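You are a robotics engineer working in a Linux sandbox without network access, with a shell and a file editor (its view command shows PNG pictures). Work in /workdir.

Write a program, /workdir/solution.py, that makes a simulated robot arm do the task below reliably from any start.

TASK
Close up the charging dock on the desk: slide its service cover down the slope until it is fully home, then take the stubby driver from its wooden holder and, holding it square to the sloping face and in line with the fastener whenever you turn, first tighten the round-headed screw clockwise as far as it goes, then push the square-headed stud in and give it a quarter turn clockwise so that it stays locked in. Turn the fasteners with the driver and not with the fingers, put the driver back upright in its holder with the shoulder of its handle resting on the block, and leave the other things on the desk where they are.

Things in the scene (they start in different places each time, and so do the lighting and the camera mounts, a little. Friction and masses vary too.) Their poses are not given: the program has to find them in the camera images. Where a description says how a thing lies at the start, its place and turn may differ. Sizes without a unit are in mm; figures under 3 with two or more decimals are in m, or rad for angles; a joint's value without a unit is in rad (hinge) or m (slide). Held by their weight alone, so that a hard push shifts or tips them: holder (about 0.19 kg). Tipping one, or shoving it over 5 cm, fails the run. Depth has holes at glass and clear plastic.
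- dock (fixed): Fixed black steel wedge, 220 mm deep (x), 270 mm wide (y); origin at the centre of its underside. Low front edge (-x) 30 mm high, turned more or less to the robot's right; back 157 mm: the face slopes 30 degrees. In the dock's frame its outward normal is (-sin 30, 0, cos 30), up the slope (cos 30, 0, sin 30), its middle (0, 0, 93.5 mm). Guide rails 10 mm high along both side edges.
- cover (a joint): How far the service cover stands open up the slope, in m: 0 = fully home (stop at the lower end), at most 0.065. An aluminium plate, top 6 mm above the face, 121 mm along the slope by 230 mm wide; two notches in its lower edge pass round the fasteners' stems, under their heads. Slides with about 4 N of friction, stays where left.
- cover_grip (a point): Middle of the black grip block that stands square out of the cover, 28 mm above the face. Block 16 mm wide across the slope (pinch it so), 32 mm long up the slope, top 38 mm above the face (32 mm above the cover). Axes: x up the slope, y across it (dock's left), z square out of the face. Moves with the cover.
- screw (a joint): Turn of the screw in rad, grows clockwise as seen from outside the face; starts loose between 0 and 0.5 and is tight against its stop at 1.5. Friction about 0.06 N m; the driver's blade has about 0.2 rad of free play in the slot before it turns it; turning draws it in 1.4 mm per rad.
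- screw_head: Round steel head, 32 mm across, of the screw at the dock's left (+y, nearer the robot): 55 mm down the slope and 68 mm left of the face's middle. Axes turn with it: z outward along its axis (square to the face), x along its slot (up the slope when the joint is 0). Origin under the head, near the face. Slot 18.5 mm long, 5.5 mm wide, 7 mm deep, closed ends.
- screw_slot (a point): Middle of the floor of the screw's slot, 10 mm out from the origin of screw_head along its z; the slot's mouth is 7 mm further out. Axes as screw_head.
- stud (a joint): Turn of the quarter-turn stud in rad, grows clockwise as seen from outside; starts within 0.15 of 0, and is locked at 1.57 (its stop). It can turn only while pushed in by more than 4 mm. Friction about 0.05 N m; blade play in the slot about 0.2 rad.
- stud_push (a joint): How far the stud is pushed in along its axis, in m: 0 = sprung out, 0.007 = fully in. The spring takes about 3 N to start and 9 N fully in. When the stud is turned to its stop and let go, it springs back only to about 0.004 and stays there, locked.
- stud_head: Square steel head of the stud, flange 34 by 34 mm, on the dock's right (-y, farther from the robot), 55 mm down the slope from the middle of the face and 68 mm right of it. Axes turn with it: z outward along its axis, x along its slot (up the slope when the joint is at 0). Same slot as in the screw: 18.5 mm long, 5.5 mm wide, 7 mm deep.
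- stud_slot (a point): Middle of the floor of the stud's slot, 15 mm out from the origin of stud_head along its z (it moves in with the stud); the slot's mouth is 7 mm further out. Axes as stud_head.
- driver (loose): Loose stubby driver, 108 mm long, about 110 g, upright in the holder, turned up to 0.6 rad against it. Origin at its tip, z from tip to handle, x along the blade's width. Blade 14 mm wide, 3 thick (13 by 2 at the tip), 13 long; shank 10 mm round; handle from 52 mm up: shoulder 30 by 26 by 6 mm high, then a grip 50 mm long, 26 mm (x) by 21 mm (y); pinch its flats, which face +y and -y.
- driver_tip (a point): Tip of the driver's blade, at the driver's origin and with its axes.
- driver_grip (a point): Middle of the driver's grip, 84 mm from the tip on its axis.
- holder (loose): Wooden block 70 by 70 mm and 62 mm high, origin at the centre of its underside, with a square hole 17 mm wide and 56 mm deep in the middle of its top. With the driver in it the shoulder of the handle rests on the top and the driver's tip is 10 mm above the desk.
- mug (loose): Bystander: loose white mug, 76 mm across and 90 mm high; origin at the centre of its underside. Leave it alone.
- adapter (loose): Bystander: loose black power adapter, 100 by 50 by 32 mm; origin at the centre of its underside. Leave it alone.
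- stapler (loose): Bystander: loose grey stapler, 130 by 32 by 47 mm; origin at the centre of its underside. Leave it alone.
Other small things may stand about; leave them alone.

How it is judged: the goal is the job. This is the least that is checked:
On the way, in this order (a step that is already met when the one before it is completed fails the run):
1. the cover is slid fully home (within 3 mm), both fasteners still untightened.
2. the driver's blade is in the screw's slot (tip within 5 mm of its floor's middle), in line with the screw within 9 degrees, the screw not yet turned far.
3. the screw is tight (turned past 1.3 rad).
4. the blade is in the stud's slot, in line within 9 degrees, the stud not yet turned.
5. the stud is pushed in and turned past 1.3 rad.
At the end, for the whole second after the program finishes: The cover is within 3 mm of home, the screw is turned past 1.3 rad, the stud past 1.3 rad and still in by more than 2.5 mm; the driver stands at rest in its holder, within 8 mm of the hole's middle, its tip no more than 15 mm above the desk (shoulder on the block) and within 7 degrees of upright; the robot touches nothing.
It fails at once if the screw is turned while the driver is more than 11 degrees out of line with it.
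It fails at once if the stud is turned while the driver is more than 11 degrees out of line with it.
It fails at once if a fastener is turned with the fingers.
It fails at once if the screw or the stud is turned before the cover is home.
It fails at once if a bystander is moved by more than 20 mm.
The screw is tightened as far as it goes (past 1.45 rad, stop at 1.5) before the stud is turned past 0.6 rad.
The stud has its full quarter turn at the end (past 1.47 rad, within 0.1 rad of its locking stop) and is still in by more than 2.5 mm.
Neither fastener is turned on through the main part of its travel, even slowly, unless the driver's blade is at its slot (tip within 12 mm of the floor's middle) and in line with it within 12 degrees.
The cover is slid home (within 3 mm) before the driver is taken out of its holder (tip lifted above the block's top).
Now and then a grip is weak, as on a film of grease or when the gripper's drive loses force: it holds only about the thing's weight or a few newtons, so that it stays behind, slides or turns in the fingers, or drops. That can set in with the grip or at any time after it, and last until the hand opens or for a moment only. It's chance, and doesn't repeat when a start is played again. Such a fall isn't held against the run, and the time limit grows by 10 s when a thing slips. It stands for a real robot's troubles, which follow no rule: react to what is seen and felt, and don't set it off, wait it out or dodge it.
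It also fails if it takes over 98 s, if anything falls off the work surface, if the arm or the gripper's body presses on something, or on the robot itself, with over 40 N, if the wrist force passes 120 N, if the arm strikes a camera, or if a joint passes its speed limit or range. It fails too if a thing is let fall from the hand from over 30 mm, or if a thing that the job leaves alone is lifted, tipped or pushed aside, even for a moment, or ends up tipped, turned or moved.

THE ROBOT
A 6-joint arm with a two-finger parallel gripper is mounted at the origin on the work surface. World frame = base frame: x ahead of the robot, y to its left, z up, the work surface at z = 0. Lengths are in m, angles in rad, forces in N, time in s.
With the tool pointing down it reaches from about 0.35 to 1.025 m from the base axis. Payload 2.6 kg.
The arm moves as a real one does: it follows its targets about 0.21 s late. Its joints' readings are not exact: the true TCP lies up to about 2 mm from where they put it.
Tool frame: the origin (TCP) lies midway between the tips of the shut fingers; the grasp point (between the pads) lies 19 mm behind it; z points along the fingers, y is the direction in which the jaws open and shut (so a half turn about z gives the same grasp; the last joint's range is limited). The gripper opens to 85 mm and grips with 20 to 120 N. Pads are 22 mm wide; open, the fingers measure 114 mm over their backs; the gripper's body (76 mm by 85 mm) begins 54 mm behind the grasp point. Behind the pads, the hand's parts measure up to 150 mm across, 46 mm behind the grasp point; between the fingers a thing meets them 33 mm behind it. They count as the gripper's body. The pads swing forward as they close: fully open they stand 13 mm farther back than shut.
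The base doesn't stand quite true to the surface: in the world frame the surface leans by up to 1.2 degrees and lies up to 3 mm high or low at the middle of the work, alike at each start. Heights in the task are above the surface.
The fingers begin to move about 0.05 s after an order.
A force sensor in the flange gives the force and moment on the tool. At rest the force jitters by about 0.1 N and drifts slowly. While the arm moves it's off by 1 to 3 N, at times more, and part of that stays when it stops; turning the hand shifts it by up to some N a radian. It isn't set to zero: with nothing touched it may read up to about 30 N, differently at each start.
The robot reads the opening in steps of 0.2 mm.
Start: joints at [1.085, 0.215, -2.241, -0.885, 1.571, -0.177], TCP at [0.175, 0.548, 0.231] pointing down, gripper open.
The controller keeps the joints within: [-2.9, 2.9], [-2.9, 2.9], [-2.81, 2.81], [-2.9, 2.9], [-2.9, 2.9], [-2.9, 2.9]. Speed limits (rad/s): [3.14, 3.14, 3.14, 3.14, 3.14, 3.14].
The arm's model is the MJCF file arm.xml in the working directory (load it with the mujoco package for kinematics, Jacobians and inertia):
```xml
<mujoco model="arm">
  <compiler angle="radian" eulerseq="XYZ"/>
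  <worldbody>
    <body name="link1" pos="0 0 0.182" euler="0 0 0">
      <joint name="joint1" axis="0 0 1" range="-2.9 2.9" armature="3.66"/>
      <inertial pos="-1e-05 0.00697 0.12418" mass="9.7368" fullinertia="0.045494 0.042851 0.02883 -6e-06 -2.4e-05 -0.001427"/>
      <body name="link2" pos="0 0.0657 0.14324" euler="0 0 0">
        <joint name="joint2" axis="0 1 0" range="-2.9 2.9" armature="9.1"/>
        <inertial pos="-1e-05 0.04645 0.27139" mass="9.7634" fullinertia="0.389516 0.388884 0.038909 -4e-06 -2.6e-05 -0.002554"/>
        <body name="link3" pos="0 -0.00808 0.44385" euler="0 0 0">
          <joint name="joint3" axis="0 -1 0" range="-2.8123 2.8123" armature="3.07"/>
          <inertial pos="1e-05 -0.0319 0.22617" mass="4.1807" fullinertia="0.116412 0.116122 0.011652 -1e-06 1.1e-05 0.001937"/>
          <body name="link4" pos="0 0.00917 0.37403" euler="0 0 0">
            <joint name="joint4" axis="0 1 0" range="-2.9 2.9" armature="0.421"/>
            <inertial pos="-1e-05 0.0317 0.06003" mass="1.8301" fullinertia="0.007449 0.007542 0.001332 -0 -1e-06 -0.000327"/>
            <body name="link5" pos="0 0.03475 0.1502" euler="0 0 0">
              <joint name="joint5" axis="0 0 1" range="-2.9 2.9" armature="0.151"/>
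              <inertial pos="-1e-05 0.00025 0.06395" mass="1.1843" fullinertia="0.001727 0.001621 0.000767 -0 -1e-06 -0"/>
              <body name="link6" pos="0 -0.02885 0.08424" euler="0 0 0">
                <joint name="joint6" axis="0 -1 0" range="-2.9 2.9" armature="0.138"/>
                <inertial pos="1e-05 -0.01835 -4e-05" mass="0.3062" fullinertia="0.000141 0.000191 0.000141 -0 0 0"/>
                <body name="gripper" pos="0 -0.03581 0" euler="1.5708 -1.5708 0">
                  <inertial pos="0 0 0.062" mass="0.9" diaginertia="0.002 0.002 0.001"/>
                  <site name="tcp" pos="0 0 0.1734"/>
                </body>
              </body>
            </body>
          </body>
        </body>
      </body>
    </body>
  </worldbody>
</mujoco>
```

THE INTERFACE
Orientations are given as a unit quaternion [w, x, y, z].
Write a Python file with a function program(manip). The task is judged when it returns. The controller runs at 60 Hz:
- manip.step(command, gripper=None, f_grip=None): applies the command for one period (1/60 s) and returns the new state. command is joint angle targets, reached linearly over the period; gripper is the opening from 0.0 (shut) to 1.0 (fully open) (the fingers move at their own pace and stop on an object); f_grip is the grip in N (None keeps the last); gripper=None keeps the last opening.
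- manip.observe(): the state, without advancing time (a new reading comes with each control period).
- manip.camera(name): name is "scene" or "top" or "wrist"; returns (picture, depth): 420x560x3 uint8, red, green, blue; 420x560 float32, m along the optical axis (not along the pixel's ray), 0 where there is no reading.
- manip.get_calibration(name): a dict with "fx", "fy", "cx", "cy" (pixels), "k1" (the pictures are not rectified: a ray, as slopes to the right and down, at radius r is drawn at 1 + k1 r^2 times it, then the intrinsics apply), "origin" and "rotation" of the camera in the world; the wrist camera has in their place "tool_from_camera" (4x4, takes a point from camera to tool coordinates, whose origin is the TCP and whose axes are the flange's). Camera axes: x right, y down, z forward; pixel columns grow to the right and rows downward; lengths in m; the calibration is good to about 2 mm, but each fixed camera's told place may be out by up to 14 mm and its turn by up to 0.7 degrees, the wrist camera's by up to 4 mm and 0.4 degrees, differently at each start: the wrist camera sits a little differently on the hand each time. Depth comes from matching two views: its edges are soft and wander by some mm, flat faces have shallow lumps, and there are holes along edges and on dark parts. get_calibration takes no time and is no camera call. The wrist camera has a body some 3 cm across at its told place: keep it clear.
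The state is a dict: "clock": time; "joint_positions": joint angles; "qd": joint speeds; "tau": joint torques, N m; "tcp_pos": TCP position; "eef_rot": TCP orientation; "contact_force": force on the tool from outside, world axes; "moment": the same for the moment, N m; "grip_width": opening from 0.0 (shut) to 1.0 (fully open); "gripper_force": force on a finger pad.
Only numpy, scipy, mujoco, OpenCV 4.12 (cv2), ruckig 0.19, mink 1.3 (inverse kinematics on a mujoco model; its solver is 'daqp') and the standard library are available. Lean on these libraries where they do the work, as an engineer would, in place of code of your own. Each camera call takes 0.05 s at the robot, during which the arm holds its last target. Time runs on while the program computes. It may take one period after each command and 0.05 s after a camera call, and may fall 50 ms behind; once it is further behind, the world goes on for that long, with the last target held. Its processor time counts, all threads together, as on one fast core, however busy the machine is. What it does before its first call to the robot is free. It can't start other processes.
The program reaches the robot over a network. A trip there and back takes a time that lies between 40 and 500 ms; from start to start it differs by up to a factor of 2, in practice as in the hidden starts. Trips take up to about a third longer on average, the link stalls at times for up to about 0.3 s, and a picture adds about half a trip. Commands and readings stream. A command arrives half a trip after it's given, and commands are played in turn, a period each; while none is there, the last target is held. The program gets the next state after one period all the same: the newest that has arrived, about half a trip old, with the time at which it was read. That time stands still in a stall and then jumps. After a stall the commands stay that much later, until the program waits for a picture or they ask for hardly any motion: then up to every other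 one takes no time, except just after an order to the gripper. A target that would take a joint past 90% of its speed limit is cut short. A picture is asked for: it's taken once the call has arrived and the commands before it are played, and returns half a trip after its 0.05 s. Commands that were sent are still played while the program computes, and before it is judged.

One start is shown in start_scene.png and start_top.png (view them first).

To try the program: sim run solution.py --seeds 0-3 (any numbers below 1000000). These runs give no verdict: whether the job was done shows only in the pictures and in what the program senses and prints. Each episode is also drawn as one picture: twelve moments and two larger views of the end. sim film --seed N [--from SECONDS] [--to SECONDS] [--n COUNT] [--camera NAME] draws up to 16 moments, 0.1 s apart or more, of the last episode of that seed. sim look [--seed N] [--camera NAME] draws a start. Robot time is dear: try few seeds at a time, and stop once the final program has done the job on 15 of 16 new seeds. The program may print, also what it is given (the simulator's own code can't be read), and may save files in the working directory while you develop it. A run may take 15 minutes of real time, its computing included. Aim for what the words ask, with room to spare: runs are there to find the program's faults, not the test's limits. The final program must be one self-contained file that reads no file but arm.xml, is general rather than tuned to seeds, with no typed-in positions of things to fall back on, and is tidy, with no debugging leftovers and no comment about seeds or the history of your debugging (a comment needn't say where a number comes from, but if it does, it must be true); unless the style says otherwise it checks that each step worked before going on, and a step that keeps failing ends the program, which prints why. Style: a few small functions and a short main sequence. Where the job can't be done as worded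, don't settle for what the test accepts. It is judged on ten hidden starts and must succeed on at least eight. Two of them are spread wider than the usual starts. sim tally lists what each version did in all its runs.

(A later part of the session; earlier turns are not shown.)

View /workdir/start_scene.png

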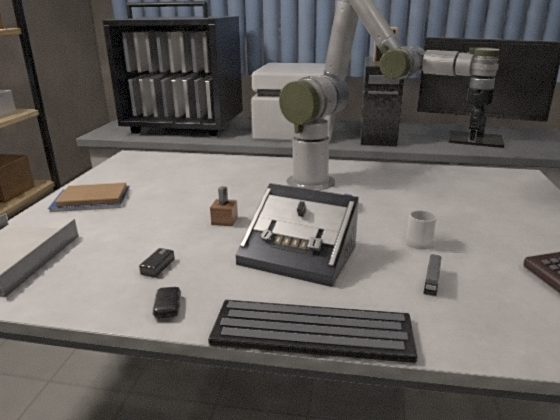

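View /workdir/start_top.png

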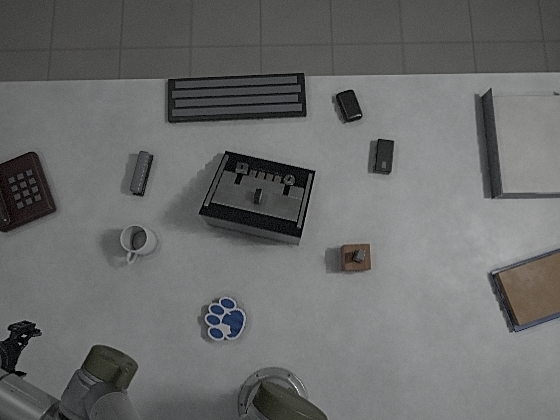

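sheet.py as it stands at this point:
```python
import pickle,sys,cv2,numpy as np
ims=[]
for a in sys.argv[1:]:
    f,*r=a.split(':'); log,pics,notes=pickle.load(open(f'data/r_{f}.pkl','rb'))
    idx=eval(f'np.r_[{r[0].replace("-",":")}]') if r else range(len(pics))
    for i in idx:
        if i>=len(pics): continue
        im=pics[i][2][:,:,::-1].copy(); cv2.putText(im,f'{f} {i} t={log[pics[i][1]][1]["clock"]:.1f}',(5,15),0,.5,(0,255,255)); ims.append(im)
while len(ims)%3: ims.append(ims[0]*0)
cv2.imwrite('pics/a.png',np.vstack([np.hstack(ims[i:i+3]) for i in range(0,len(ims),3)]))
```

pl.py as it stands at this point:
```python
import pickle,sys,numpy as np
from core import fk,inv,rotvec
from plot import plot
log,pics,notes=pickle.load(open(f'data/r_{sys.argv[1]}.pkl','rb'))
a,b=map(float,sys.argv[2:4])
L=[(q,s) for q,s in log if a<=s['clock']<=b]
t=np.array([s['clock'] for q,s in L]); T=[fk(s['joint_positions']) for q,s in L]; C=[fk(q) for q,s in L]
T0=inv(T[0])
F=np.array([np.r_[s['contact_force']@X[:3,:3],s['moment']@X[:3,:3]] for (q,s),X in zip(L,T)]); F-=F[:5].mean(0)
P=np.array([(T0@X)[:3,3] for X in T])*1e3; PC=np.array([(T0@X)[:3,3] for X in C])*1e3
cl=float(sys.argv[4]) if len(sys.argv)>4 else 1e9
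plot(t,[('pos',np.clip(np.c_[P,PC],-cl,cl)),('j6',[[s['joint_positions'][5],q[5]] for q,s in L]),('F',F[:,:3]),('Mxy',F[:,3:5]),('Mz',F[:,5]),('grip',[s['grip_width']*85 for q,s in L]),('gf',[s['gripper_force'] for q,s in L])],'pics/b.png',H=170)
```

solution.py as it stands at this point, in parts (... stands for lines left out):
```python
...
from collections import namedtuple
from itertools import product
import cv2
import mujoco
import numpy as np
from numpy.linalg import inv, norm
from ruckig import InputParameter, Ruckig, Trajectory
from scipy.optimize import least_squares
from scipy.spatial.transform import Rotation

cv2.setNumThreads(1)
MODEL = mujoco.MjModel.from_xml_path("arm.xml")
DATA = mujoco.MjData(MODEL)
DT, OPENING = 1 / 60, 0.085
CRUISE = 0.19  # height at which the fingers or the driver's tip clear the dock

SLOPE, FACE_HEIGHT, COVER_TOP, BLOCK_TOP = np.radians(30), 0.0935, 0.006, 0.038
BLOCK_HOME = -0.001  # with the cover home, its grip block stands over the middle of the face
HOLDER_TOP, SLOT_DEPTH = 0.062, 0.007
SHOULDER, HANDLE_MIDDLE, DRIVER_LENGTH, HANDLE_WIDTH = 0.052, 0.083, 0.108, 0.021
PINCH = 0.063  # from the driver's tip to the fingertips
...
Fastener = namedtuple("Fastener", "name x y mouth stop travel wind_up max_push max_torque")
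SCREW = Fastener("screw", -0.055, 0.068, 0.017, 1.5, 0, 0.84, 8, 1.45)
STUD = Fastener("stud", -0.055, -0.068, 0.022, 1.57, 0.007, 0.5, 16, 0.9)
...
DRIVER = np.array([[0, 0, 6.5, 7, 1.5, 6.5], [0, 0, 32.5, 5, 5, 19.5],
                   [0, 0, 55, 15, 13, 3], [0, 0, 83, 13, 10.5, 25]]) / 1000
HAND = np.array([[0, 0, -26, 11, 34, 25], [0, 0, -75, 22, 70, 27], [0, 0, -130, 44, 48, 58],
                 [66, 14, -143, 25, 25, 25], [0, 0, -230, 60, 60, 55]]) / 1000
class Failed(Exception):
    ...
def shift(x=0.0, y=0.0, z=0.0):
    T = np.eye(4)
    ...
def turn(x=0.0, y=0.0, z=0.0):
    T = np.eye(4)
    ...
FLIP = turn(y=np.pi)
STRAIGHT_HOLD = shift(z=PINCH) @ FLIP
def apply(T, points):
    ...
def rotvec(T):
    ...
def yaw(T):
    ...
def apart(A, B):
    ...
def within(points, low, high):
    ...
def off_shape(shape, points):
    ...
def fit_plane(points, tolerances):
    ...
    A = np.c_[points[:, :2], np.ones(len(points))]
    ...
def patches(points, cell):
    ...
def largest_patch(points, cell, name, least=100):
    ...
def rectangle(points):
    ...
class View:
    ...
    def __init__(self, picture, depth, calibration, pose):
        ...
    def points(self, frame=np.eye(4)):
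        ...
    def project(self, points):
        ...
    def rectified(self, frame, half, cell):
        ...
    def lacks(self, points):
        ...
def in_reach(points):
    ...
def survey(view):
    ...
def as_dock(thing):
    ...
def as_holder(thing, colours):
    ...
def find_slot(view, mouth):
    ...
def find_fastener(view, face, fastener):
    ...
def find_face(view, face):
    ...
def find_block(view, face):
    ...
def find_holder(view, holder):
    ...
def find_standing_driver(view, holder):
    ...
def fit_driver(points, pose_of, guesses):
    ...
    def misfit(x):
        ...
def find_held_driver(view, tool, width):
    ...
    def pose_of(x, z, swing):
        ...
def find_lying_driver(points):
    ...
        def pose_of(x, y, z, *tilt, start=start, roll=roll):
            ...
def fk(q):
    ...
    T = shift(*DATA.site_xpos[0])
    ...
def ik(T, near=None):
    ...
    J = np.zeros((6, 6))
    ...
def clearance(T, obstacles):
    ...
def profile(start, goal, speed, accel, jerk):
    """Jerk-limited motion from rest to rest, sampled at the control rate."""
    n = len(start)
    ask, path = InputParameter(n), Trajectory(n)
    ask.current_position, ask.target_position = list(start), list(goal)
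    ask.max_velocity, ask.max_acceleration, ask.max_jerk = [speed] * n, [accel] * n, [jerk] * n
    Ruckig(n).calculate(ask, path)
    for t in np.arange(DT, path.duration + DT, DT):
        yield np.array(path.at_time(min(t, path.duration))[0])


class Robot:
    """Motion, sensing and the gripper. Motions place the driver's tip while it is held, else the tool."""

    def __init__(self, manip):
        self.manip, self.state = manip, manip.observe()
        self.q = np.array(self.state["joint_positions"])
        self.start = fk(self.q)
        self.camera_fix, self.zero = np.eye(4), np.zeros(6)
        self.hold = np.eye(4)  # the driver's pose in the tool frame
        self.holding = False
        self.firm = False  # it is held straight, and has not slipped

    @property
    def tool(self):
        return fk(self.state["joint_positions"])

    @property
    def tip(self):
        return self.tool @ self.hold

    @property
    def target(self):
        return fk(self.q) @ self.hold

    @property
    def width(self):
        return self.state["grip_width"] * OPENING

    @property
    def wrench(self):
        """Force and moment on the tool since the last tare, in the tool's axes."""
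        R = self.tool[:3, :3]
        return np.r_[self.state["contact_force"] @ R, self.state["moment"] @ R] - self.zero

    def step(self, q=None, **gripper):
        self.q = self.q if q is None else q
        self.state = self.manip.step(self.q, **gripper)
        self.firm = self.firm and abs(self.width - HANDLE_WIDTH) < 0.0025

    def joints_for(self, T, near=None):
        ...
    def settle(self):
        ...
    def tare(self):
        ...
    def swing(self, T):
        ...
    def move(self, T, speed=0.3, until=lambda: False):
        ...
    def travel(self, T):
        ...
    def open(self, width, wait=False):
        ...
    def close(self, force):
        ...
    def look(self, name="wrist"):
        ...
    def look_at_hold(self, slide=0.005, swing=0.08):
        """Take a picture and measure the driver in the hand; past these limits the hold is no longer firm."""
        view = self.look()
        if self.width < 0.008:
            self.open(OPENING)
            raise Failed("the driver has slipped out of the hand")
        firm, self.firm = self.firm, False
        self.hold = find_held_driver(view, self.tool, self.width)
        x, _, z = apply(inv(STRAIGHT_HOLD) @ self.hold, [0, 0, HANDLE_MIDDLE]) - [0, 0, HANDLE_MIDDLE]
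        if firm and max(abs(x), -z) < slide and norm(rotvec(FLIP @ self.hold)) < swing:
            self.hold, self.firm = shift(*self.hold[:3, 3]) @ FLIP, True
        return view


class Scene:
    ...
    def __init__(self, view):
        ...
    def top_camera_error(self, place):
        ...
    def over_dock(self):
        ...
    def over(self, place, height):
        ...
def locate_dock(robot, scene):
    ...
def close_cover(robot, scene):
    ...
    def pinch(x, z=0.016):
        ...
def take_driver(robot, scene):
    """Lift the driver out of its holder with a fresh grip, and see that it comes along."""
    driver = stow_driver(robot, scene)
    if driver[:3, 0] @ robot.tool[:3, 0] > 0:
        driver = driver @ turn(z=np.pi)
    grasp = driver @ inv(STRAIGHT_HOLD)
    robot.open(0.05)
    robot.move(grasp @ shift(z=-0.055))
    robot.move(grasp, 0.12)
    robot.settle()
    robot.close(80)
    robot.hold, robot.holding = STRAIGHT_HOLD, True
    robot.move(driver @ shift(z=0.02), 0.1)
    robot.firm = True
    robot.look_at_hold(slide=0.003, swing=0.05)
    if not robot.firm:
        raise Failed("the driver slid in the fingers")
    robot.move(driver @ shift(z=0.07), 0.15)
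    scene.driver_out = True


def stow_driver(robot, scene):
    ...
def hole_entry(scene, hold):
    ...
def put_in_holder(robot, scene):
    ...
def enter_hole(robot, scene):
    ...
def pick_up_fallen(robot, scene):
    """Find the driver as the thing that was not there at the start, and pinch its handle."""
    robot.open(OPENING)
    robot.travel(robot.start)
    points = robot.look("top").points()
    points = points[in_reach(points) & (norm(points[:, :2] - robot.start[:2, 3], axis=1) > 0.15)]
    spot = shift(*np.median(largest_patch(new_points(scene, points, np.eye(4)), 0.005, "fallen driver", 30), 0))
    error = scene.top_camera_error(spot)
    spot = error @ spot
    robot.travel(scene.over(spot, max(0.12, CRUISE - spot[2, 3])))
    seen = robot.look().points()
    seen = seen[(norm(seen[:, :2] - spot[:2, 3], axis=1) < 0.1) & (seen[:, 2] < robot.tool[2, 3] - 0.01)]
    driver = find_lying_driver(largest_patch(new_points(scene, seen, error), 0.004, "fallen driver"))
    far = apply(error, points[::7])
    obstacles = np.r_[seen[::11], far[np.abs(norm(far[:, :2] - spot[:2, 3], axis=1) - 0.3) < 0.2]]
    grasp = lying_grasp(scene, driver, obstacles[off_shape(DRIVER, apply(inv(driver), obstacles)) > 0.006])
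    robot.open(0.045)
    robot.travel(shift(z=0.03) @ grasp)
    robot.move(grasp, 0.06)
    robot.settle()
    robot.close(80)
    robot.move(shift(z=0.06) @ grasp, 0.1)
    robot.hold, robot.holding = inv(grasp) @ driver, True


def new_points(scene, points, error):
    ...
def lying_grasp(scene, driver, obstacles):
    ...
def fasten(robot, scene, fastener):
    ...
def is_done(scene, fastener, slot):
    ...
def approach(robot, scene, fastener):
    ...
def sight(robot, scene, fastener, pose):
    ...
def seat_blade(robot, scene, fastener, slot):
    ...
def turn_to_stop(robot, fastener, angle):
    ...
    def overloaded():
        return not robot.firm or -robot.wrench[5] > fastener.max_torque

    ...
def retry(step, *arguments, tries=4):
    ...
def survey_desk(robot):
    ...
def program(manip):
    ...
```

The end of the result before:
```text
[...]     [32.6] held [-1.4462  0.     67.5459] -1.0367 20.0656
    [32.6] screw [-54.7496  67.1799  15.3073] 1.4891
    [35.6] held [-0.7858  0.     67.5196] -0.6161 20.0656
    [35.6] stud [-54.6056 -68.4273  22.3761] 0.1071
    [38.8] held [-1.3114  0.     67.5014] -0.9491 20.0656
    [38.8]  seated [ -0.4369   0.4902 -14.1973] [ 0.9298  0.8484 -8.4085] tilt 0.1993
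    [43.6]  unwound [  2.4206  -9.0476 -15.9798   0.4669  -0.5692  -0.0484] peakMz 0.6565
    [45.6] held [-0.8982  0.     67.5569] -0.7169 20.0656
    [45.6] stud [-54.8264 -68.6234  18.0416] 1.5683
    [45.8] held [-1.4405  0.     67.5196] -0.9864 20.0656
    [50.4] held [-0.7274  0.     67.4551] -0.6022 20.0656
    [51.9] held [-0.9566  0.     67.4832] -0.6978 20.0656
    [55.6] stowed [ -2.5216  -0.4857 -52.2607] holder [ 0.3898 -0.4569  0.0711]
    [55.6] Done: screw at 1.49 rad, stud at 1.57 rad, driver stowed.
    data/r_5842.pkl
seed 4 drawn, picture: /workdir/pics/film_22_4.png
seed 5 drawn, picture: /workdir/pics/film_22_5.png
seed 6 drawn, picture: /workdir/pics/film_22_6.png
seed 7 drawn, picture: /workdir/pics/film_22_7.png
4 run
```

```bash
cd /workdir; python sheet.py 0151:6-12; python pl.py 0151 22.5 28 60
```

View /workdir/pics/a.png

View /workdir/pics/b.png

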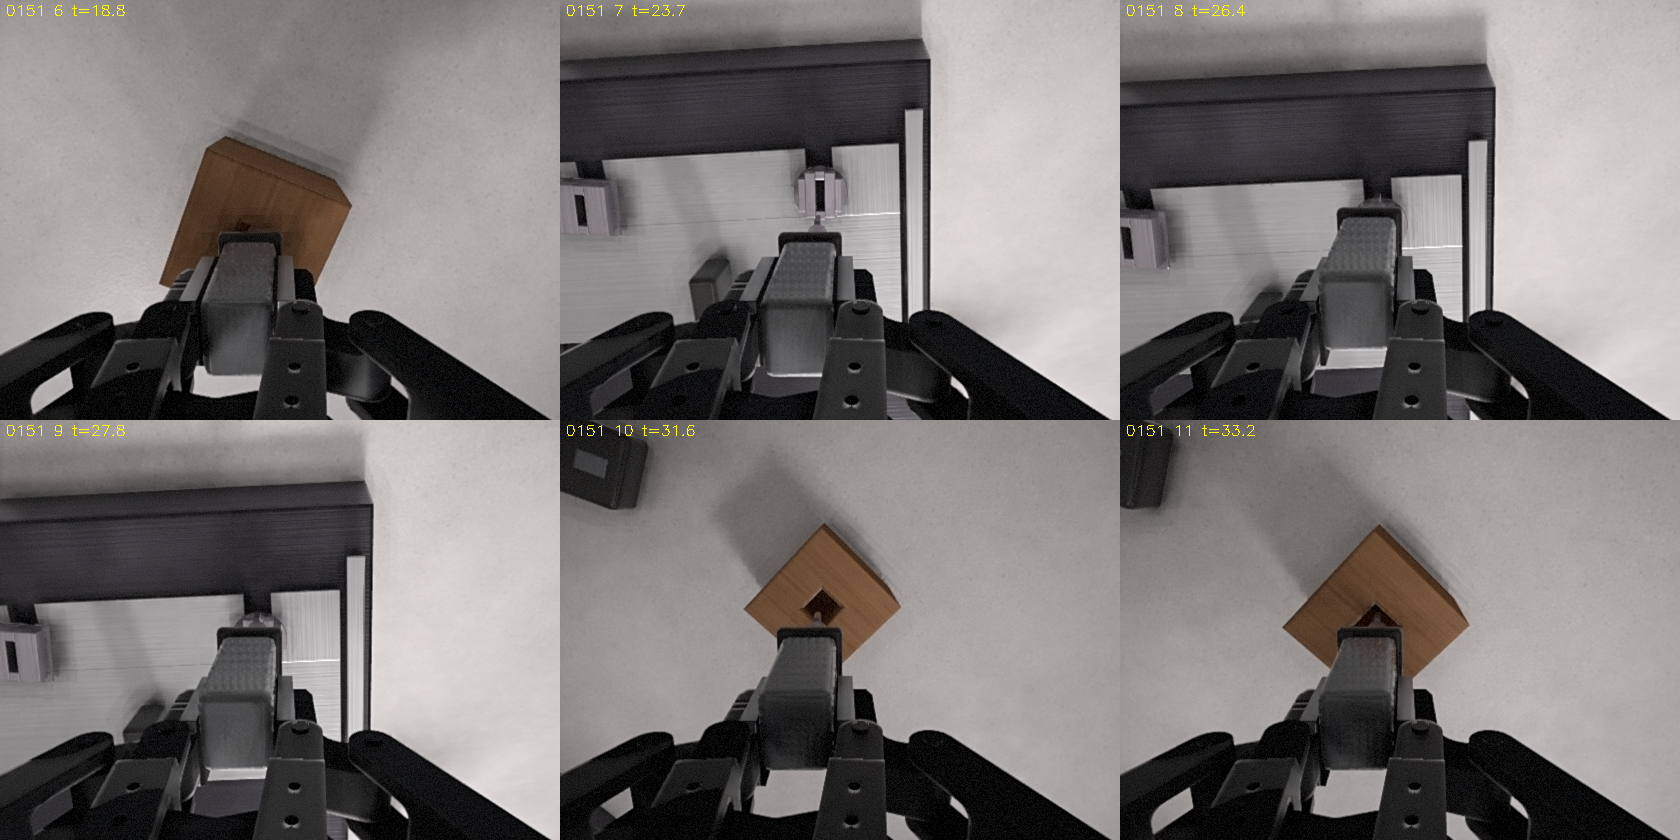

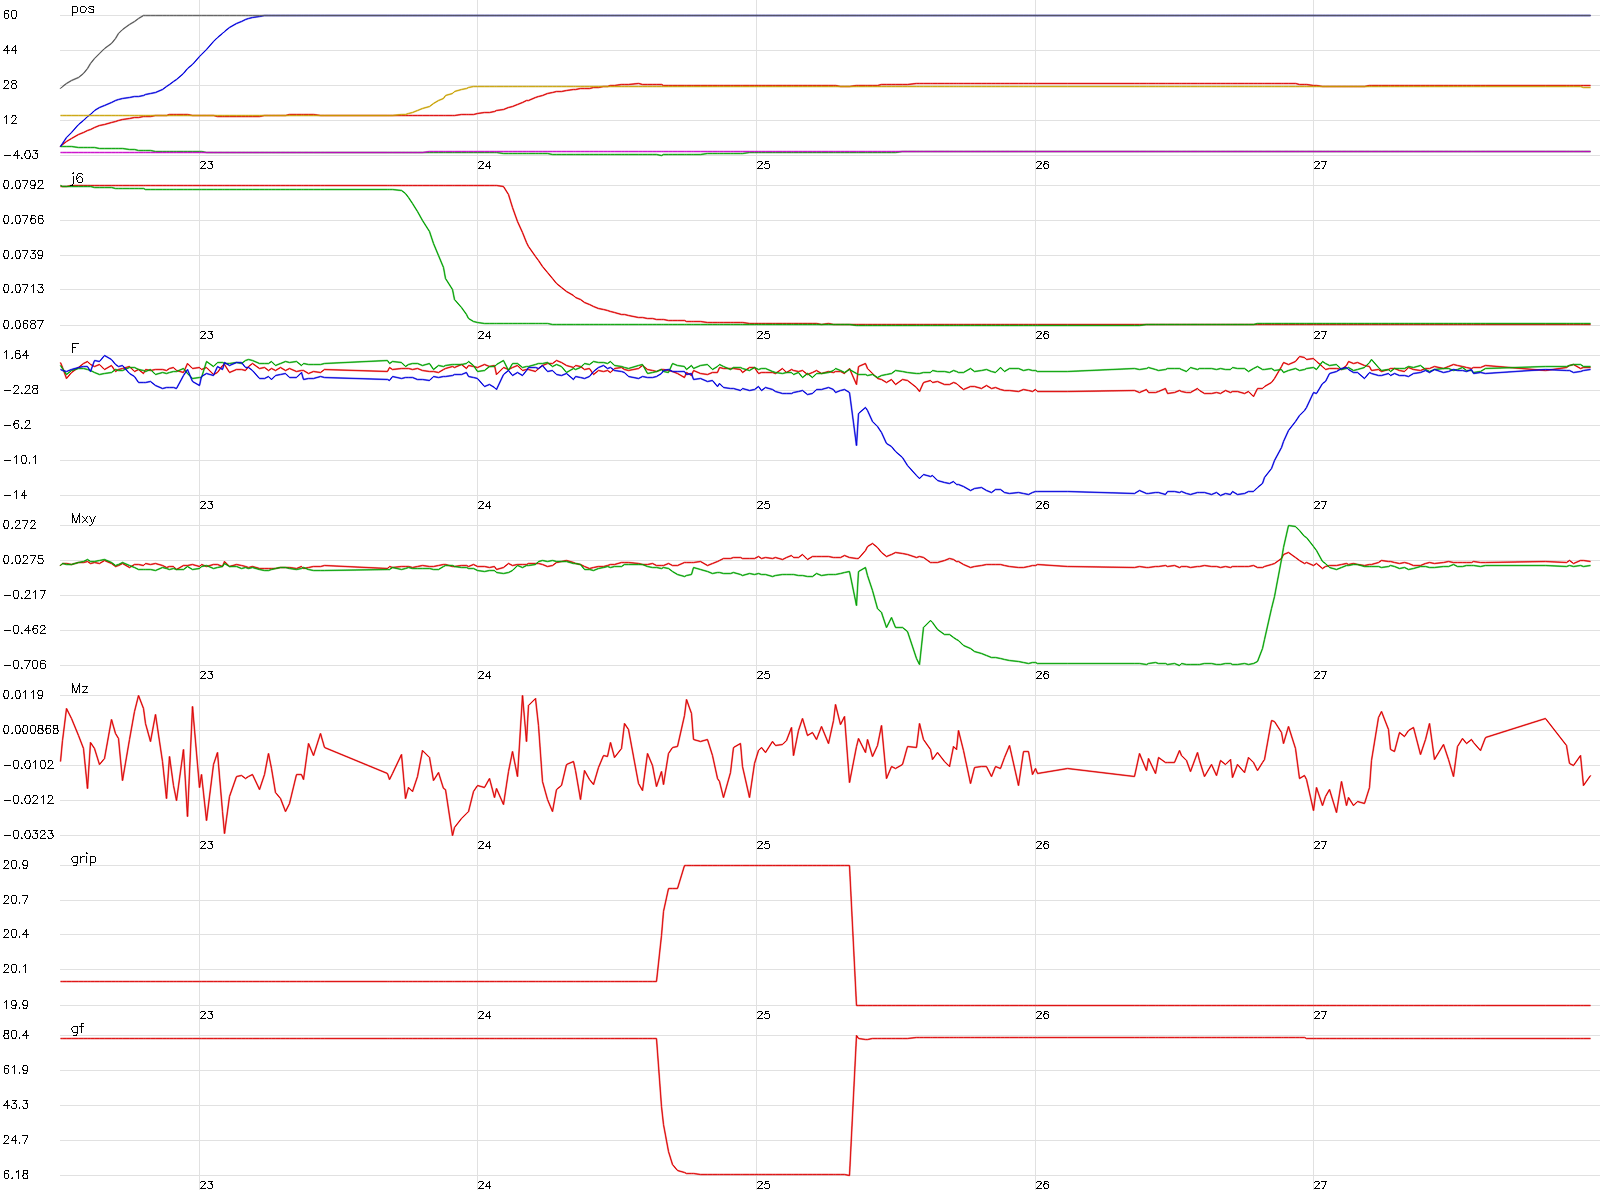

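```bash
cd /workdir; python - <<'E'
s=open('solution.py').read()
s=s.replace("""        self.firm = self.firm and abs(self.width - HANDLE_WIDTH) < 0.0025
""","")
s=s.replace("""        self.firm = False  # it is held straight, and has not slipped
""","""        self.firm = False  # when last seen, it was held straight and tight
""")
s=s.replace("""    @property
    def wrench(self):""","""    @property
    def tight(self):
        \"\"\"The pads press on the handle's flats.\"\"\"
        return abs(self.width - HANDLE_WIDTH) < 0.0025 and self.state["gripper_force"] > GRIP / 2

    @property
    def wrench(self):""")
s=s.replace("DT, OPENING = 1 / 60, 0.085","DT, OPENING, GRIP = 1 / 60, 0.085, 80").replace("robot.close(80)","robot.close(GRIP)")
s=s.replace("firm, self.firm = self.firm, False","self.firm = False").replace("if firm and max(","if self.tight and max(")
s=s.replace("    robot.firm = True\n","").replace("return not robot.firm or -robot","return not robot.tight or -robot")
open('solution.py','w').write(s)
s=open('harness.py').read()
s=s.replace("        _pk.dump","""        g=np.array([[s['clock'],s['gripper_force'],s['grip_width']*85] for q,s in _R.log]); w=(g[:,1]>.3)&(g[:,1]<15)
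        e=np.diff(np.r_[0,w,0]); _b.print('weak',[(round(float(g[a,0]),1),round(float(g[b-1,0]),1),round(float(g[a:b,1].mean()),1)) for a,b in zip(np.nonzero(e>0)[0],np.nonzero(e<0)[0]) if b-a>8])
        _pk.dump""")
open('harness.py','w').write(s)
E
cat > drop.py <<'E'

_step0=Robot.step
_D={'n':0}
def _step(self,q=None,**g):
    if self.holding and _D['n']==0 and _R.pics and WHEN(self):
        _D['n']=1; print('DROP at',self.tip[:3,3])
    if 0<_D['n']<20:
        g=dict(gripper=.42 if _D['n']<19 else 0.); _D['n']+=1
    _step0(self,q,**g)
Robot.step=_step
def WHEN(r):
    k=int(_R.pics[0][4]['origin'][0]*1e5)%10000
    p=r.tip[:3,3]
    return {6650:p[1]>-.22, 7779:p[1]>-.3 , 5842:p[1]>-.05 and p[2]<.11, 8241: p[1]>.04}.get(k,p[1]>-.15)
E
cat solution.py trace.py drop.py harness.py > dev.py; sim run dev.py --seeds 2,4,5,7
```

```text
seed 2: ran (92.18 s, 4.6 s of it while the program computed)
  peaks (forces smoothed over 0.04 s; joint_speed as a share of its limit): {'wrist_N': 47.2, 'joint_speed': 0.63}
  printed:
    [5.4] fix [ 2.4828 -0.8073  0.    ] yaw 156.8158 rough err [-9.2888 -2.4025 -8.1359]
    [5.7] block 0.0578
    [12.4] block -0.0011
    [15.0] stowed [ -0.7285  -0.3745 -52.247 ] holder [ 0.5248 -0.2658  0.0637]
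    [23.0] screw [-54.989   67.9028  16.5569] 0.2407
    [25.5]  seated [-0.8438 -0.0196 -6.3044] [-1.0631  0.7563 -6.5764] tilt 0.2456
    [30.6]  unwound [ -1.7087   0.6776 -13.8125  -1.2366  -0.0088   0.0244] peakMz 1.3267
    [32.6] screw [-54.9538  67.6545  14.801 ] 1.5003
    [34.4] DROP at [0.6178 0.0408 0.1107]
    [35.8] fasten: the driver has slipped out of the hand; trying again
    [40.4] lying 2382 [0.7486 0.113  0.0079] [ 0.7156 -0.6977 -0.0341] [0.6983 0.7157 0.0113]
    [40.4] take_driver: the fallen driver lies where the hand cannot get at it; trying again
    [45.0] lying 2311 [0.7494 0.1113 0.008 ] [ 0.7161 -0.697  -0.0372] [0.6976 0.7165 0.0034]
    [45.0] take_driver: the fallen driver lies where the hand cannot get at it; trying again
    [49.6] lying 2392 [0.7497 0.1124 0.0078] [ 0.7069 -0.7065 -0.0331] [0.7071 0.707  0.0126]
    [49.6] take_driver: the fallen driver lies where the hand cannot get at it; trying again
    [54.2] lying 2371 [0.7494 0.1145 0.0078] [ 0.6951 -0.7183 -0.0304] [0.7187 0.6952 0.0064]
    [54.2] fasten: the fallen driver lies where the hand cannot get at it; trying again
    [58.7] lying 2274 [0.7497 0.1122 0.0081] [ 0.7174 -0.6956 -0.0393] [ 0.6959  0.7181 -0.0072]
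    [58.7] take_driver: the fallen driver lies where the hand cannot get at it; trying again
    [63.2] lying 2329 [0.7502 0.1122 0.0079] [ 0.7028 -0.7105 -0.0367] [0.7114 0.7024 0.0258]
    [63.2] take_driver: the fallen driver lies where the hand cannot get at it; trying again
    [67.7] lying 2262 [0.7485 0.1141 0.0078] [ 0.7047 -0.7088 -0.0331] [0.7094 0.7047 0.0117]
    [67.7] take_driver: the fallen driver lies where the hand cannot get at it; trying again
    [72.3] lying 2385 [0.7497 0.1118 0.0079] [ 0.7081 -0.7053 -0.0339] [0.706 0.708 0.019]
    [72.3] fasten: the fallen driver lies where the hand cannot get at it; trying again
    [76.8] lying 2261 [0.7494 0.1132 0.0079] [ 0.7075 -0.7058 -0.036 ] [0.7066 0.7073 0.0208]
    [76.8] take_driver: the fallen driver lies where the hand cannot get at it; trying again
    [81.4] lying 2331 [0.7486 0.1131 0.008 ] [ 0.7148 -0.6985 -0.0345] [ 0.6986  0.7154 -0.009 ]
    [81.4] take_driver: the fallen driver lies where the hand cannot get at it; trying again
    [85.8] lying 2303 [0.7487 0.1108 0.0084] [ 0.7276 -0.6847 -0.0424] [ 0.6837  0.7288 -0.038 ]
    [85.8] take_driver: the fallen driver lies where the hand cannot get at it; trying again
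    [90.3] lying 2282 [0.7496 0.1119 0.008 ] [ 0.7168 -0.6963 -0.0366] [ 0.6961  0.7177 -0.02  ]
    [90.3] Giving up: the fallen driver lies where the hand cannot get at it
    data/r_8241.pkl
    weak []
seed 4: ran (98.74 s, 4.08 s of it while the program computed)
  peaks (forces smoothed over 0.04 s; joint_speed as a share of its limit): {'wrist_N': 32.85, 'joint_speed': 0.63}
  printed:
    [5.8] fix [-0.7661  0.3654  0.    ] yaw 156.6529 rough err [11.1064  2.2796  6.6023]
    [6.2] block 0.0462
    [12.7] block -0.0010
    [15.5] stowed [  0.3009  -0.5563 -52.1883] holder [ 0.5873 -0.3546  0.0616]
    [21.2] DROP at [ 0.6437 -0.2192  0.2007]
    [23.6] fasten: the driver has slipped out of the hand; trying again
    [28.4] lying 777 [0.7161 0.0317 0.0338] [-0.8772 -0.0212  0.4797] [0.0738 0.9812 0.1784]
    [28.4] grasp [0.6557 0.0305 0.0652] [ 0.0277  0.1768 -0.9839] [ 0.9969 -0.0776  0.0141]
    [33.8] take_driver: the driver has slipped out of the hand; trying again
    [39.0] lying 970 [ 0.5739 -0.0032  0.0808] [ 0.8292  0.4164 -0.3729] [-0.2831  0.8881  0.3622]
    [39.0] take_driver: the fallen driver lies where the hand cannot get at it; trying again
    [43.6] take_driver: the fallen driver cannot be made out; trying again
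    [47.8] fasten: the fallen driver cannot be made out; trying again
    [52.1] lying 992 [0.716  0.0319 0.0331] [-0.8729 -0.0187  0.4876] [0.0732 0.9829 0.1688]
    [52.1] grasp [0.6459 0.0312 0.0676] [-0.2401  0.1816 -0.9536] [ 0.968  -0.0293 -0.2493]
    [57.9] take_driver: the driver has slipped out of the hand; trying again
    [62.9] lying 2860 [ 0.4296 -0.0034  0.1577] [ 0.8239 -0.2635 -0.5018] [0.5648 0.3082 0.7655]
    [62.9] take_driver: the fallen driver lies where the hand cannot get at it; trying again
    [67.6] lying 996 [0.7071 0.0395 0.0157] [-0.8776 -0.0932  0.4702] [-0.0043 -0.9794 -0.2021]
    [67.6] take_driver: the fallen driver lies where the hand cannot get at it; trying again
    [72.2] lying 985 [0.7167 0.0342 0.0336] [-0.8775 -0.067   0.4749] [0.031  0.9802 0.1956]
    [72.2] grasp [0.6463 0.0298 0.067 ] [-0.2352  0.1974 -0.9517] [ 0.9715  0.0165 -0.2367]
    [77.8] fasten: the driver has slipped out of the hand; trying again
    [82.8] lying 973 [0.7053 0.0327 0.0153] [-0.8727  0.0169  0.4879] [-0.0962 -0.9858 -0.1379]
    [82.8] take_driver: the fallen driver lies where the hand cannot get at it; trying again
    [87.4] lying 1036 [ 0.5745 -0.0043  0.0808] [ 0.8205  0.4368 -0.3689] [-0.3056  0.8804  0.3627]
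    [87.4] take_driver: the fallen driver lies where the hand cannot get at it; trying again
    [92.1] lying 804 [0.7086 0.047  0.0174] [-0.8798 -0.1751  0.4419] [ 0.0683 -0.9666 -0.247 ]
    [92.1] take_driver: the fallen driver lies where the hand cannot get at it; trying again
    [96.8] lying 711 [0.7066 0.0405 0.0158] [-0.8772 -0.0901  0.4715] [-0.006  -0.9801 -0.1984]
    [96.8] Giving up: the fallen driver lies where the hand cannot get at it
    data/r_6650.pkl
    weak []
seed 5: ran (78.85 s, 4.66 s of it while the program computed)
  peaks (forces smoothed over 0.04 s; joint_speed as a share of its limit): {'wrist_N': 24.22, 'joint_speed': 0.63}
  printed:
    [5.4] fix [-3.7276 -0.9853  0.    ] yaw 162.8000 rough err [5.1991 2.0418 3.8941]
    [5.8] block 0.0547
    [12.1] block -0.0015
    [14.9] stowed [  0.7974  -0.6393 -52.7018] holder [ 0.3062 -0.3729  0.0688]
    [20.5] DROP at [ 0.4536 -0.296   0.1751]
    [22.8] fasten: the driver has slipped out of the hand; trying again
    [27.5] lying 295 [0.6575 0.0994 0.0012] [-0.0371  0.4924  0.8696] [-0.6363 -0.6826  0.3594]
    [27.5] take_driver: the fallen driver lies where the hand cannot get at it; trying again
    [31.9] lying 375 [0.6396 0.0723 0.0172] [0.2505 0.8224 0.5108] [-0.4002 -0.3925  0.8281]
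    [31.9] take_driver: the fallen driver lies where the hand cannot get at it; trying again
    [36.3] lying 229 [0.6691 0.1846 0.0504] [-0.1612 -0.9846 -0.0684] [ 0.7619 -0.0801 -0.6427]
    [36.3] take_driver: the fallen driver lies where the hand cannot get at it; trying again
    [40.8] lying 355 [0.6397 0.0758 0.0198] [0.2992 0.8319 0.4673] [-0.5754 -0.2334  0.7839]
    [40.8] fasten: the fallen driver lies where the hand cannot get at it; trying again
    [45.8] lying 1635 [ 0.9526 -0.2969 -0.0035] [-0.0669 -0.9952 -0.0715] [ 0.9936 -0.0599 -0.0962]
    [45.8] take_driver: the fallen driver lies where the hand cannot get at it; trying again
    [50.5] lying 257 [0.6521 0.1847 0.0562] [-0.048  -0.9967 -0.0654] [ 0.8674 -0.0091 -0.4976]
    [50.5] take_driver: the fallen driver lies where the hand cannot get at it; trying again
    [55.0] lying 369 [0.6484 0.0764 0.0454] [0.2199 0.9504 0.2199] [-0.4885 -0.0879  0.8681]
    [55.0] take_driver: the fallen driver lies where the hand cannot get at it; trying again
    [59.5] lying 292 [0.6409 0.0799 0.0137] [0.2052 0.7832 0.5869] [ 0.8943 -0.3936  0.2127]
    [59.5] fasten: the fallen driver lies where the hand cannot get at it; trying again
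    [63.9] lying 343 [0.6573 0.0732 0.0303] [0.0286 0.8796 0.4749] [-0.7269 -0.3078  0.6139]
    [63.9] take_driver: the fallen driver lies where the hand cannot get at it; trying again
    [68.3] lying 327 [0.6364 0.0727 0.0178] [0.2399 0.8145 0.5282] [ 0.9162 -0.3699  0.1543]
    [68.3] take_driver: the fallen driver lies where the hand cannot get at it; trying again
    [72.6] take_driver: the fallen driver cannot be made out; trying again
    [76.9] lying 341 [0.6745 0.1458 0.1027] [-0.2547 -0.3964 -0.882 ] [ 0.5065 -0.8317  0.2275]
    [76.9] Giving up: the fallen driver lies where the hand cannot get at it
    data/r_7779.pkl
    weak []
seed 7: ran (91.91 s, 1.24 s of it while the program computed)
  peaks (forces smoothed over 0.04 s; joint_speed as a share of its limit): {'wrist_N': 29.81, 'joint_speed': 0.7}
  printed:
    [5.4] fix [0.0879 1.224  0.    ] yaw 161.2503 rough err [6.4205 2.98   5.8194]
    [5.7] block 0.0465
    [12.1] block -0.0010
    [14.7] stowed [  0.2921   0.7465 -52.2966] holder [ 0.3897 -0.4572  0.0707]
    [22.4] DROP at [0.6095 0.0369 0.1093]
    [22.9] fasten: the driver cannot be seen in the hand; trying again
    [23.1] take_driver: the driver has slipped out of the hand; trying again
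    [27.8] lying 2743 [ 0.6559 -0.0012  0.0138] [ 0.9594 -0.2779 -0.0489] [ 0.2767  0.9605 -0.0302]
    [27.8] grasp [ 0.7308 -0.0229  0.0108] [-0.7175  0.1856 -0.6714] [ 0.6392 -0.2074 -0.7405]
    [33.5] held [-52.7962   0.      55.438 ] -45.8094 23.5770
    [39.4] held [-52.9439   0.      55.3504] -45.7079 23.5770
    [41.0] held [-53.2639   0.      54.9965] -46.1021 23.5770
    [47.0] stowed [  2.9397   1.3646 -52.3111] holder [ 0.3899 -0.4571  0.0706]
    [55.2] screw [-54.8551  68.1281  16.6345] 0.2348
    [57.5] held [-2.0458  0.     63.2673] -0.4279 20.0656
    [57.5]  seated [-0.4095  0.3788 -6.7882] [-1.3356 -0.6023 -6.4264] tilt 0.1660
    [63.2]  unwound [  2.6316  -7.9456 -16.8585   0.293   -0.396   -0.056 ] peakMz 1.5381
    [65.0] fasten: a slot cannot be made out; trying again
    [68.3] screw [-55.0632  67.9742  15.1726] 1.4876
    [70.4] stud [-55.2334 -68.1743  22.3734] 0.1163
    [73.6]  seated [ -1.2636   0.6504 -14.1869] [ 1.2745  0.8299 -8.8647] tilt 0.1968
    [78.4]  unwound [  2.7412  -4.7405 -19.1884  -0.7473  -0.6253  -0.0725] peakMz 0.6748
    [80.4] held [-2.0259  0.     63.273 ] -0.3753 20.0656
    [80.4] stud [-54.7983 -68.7817  18.0766] 1.5806
    [90.4] stowed [  1.6944   0.516  -52.2963] holder [ 0.3898 -0.4579  0.0712]
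    [90.4] Done: screw at 1.49 rad, stud at 1.58 rad, driver stowed.
    data/r_5842.pkl
    weak []
seed 2 drawn, picture: /workdir/pics/film_26_2.png
seed 4 drawn, picture: /workdir/pics/film_26_4.png
seed 5 drawn, picture: /workdir/pics/film_26_5.png
seed 7 drawn, picture: /workdir/pics/film_26_7.png
4 run
```

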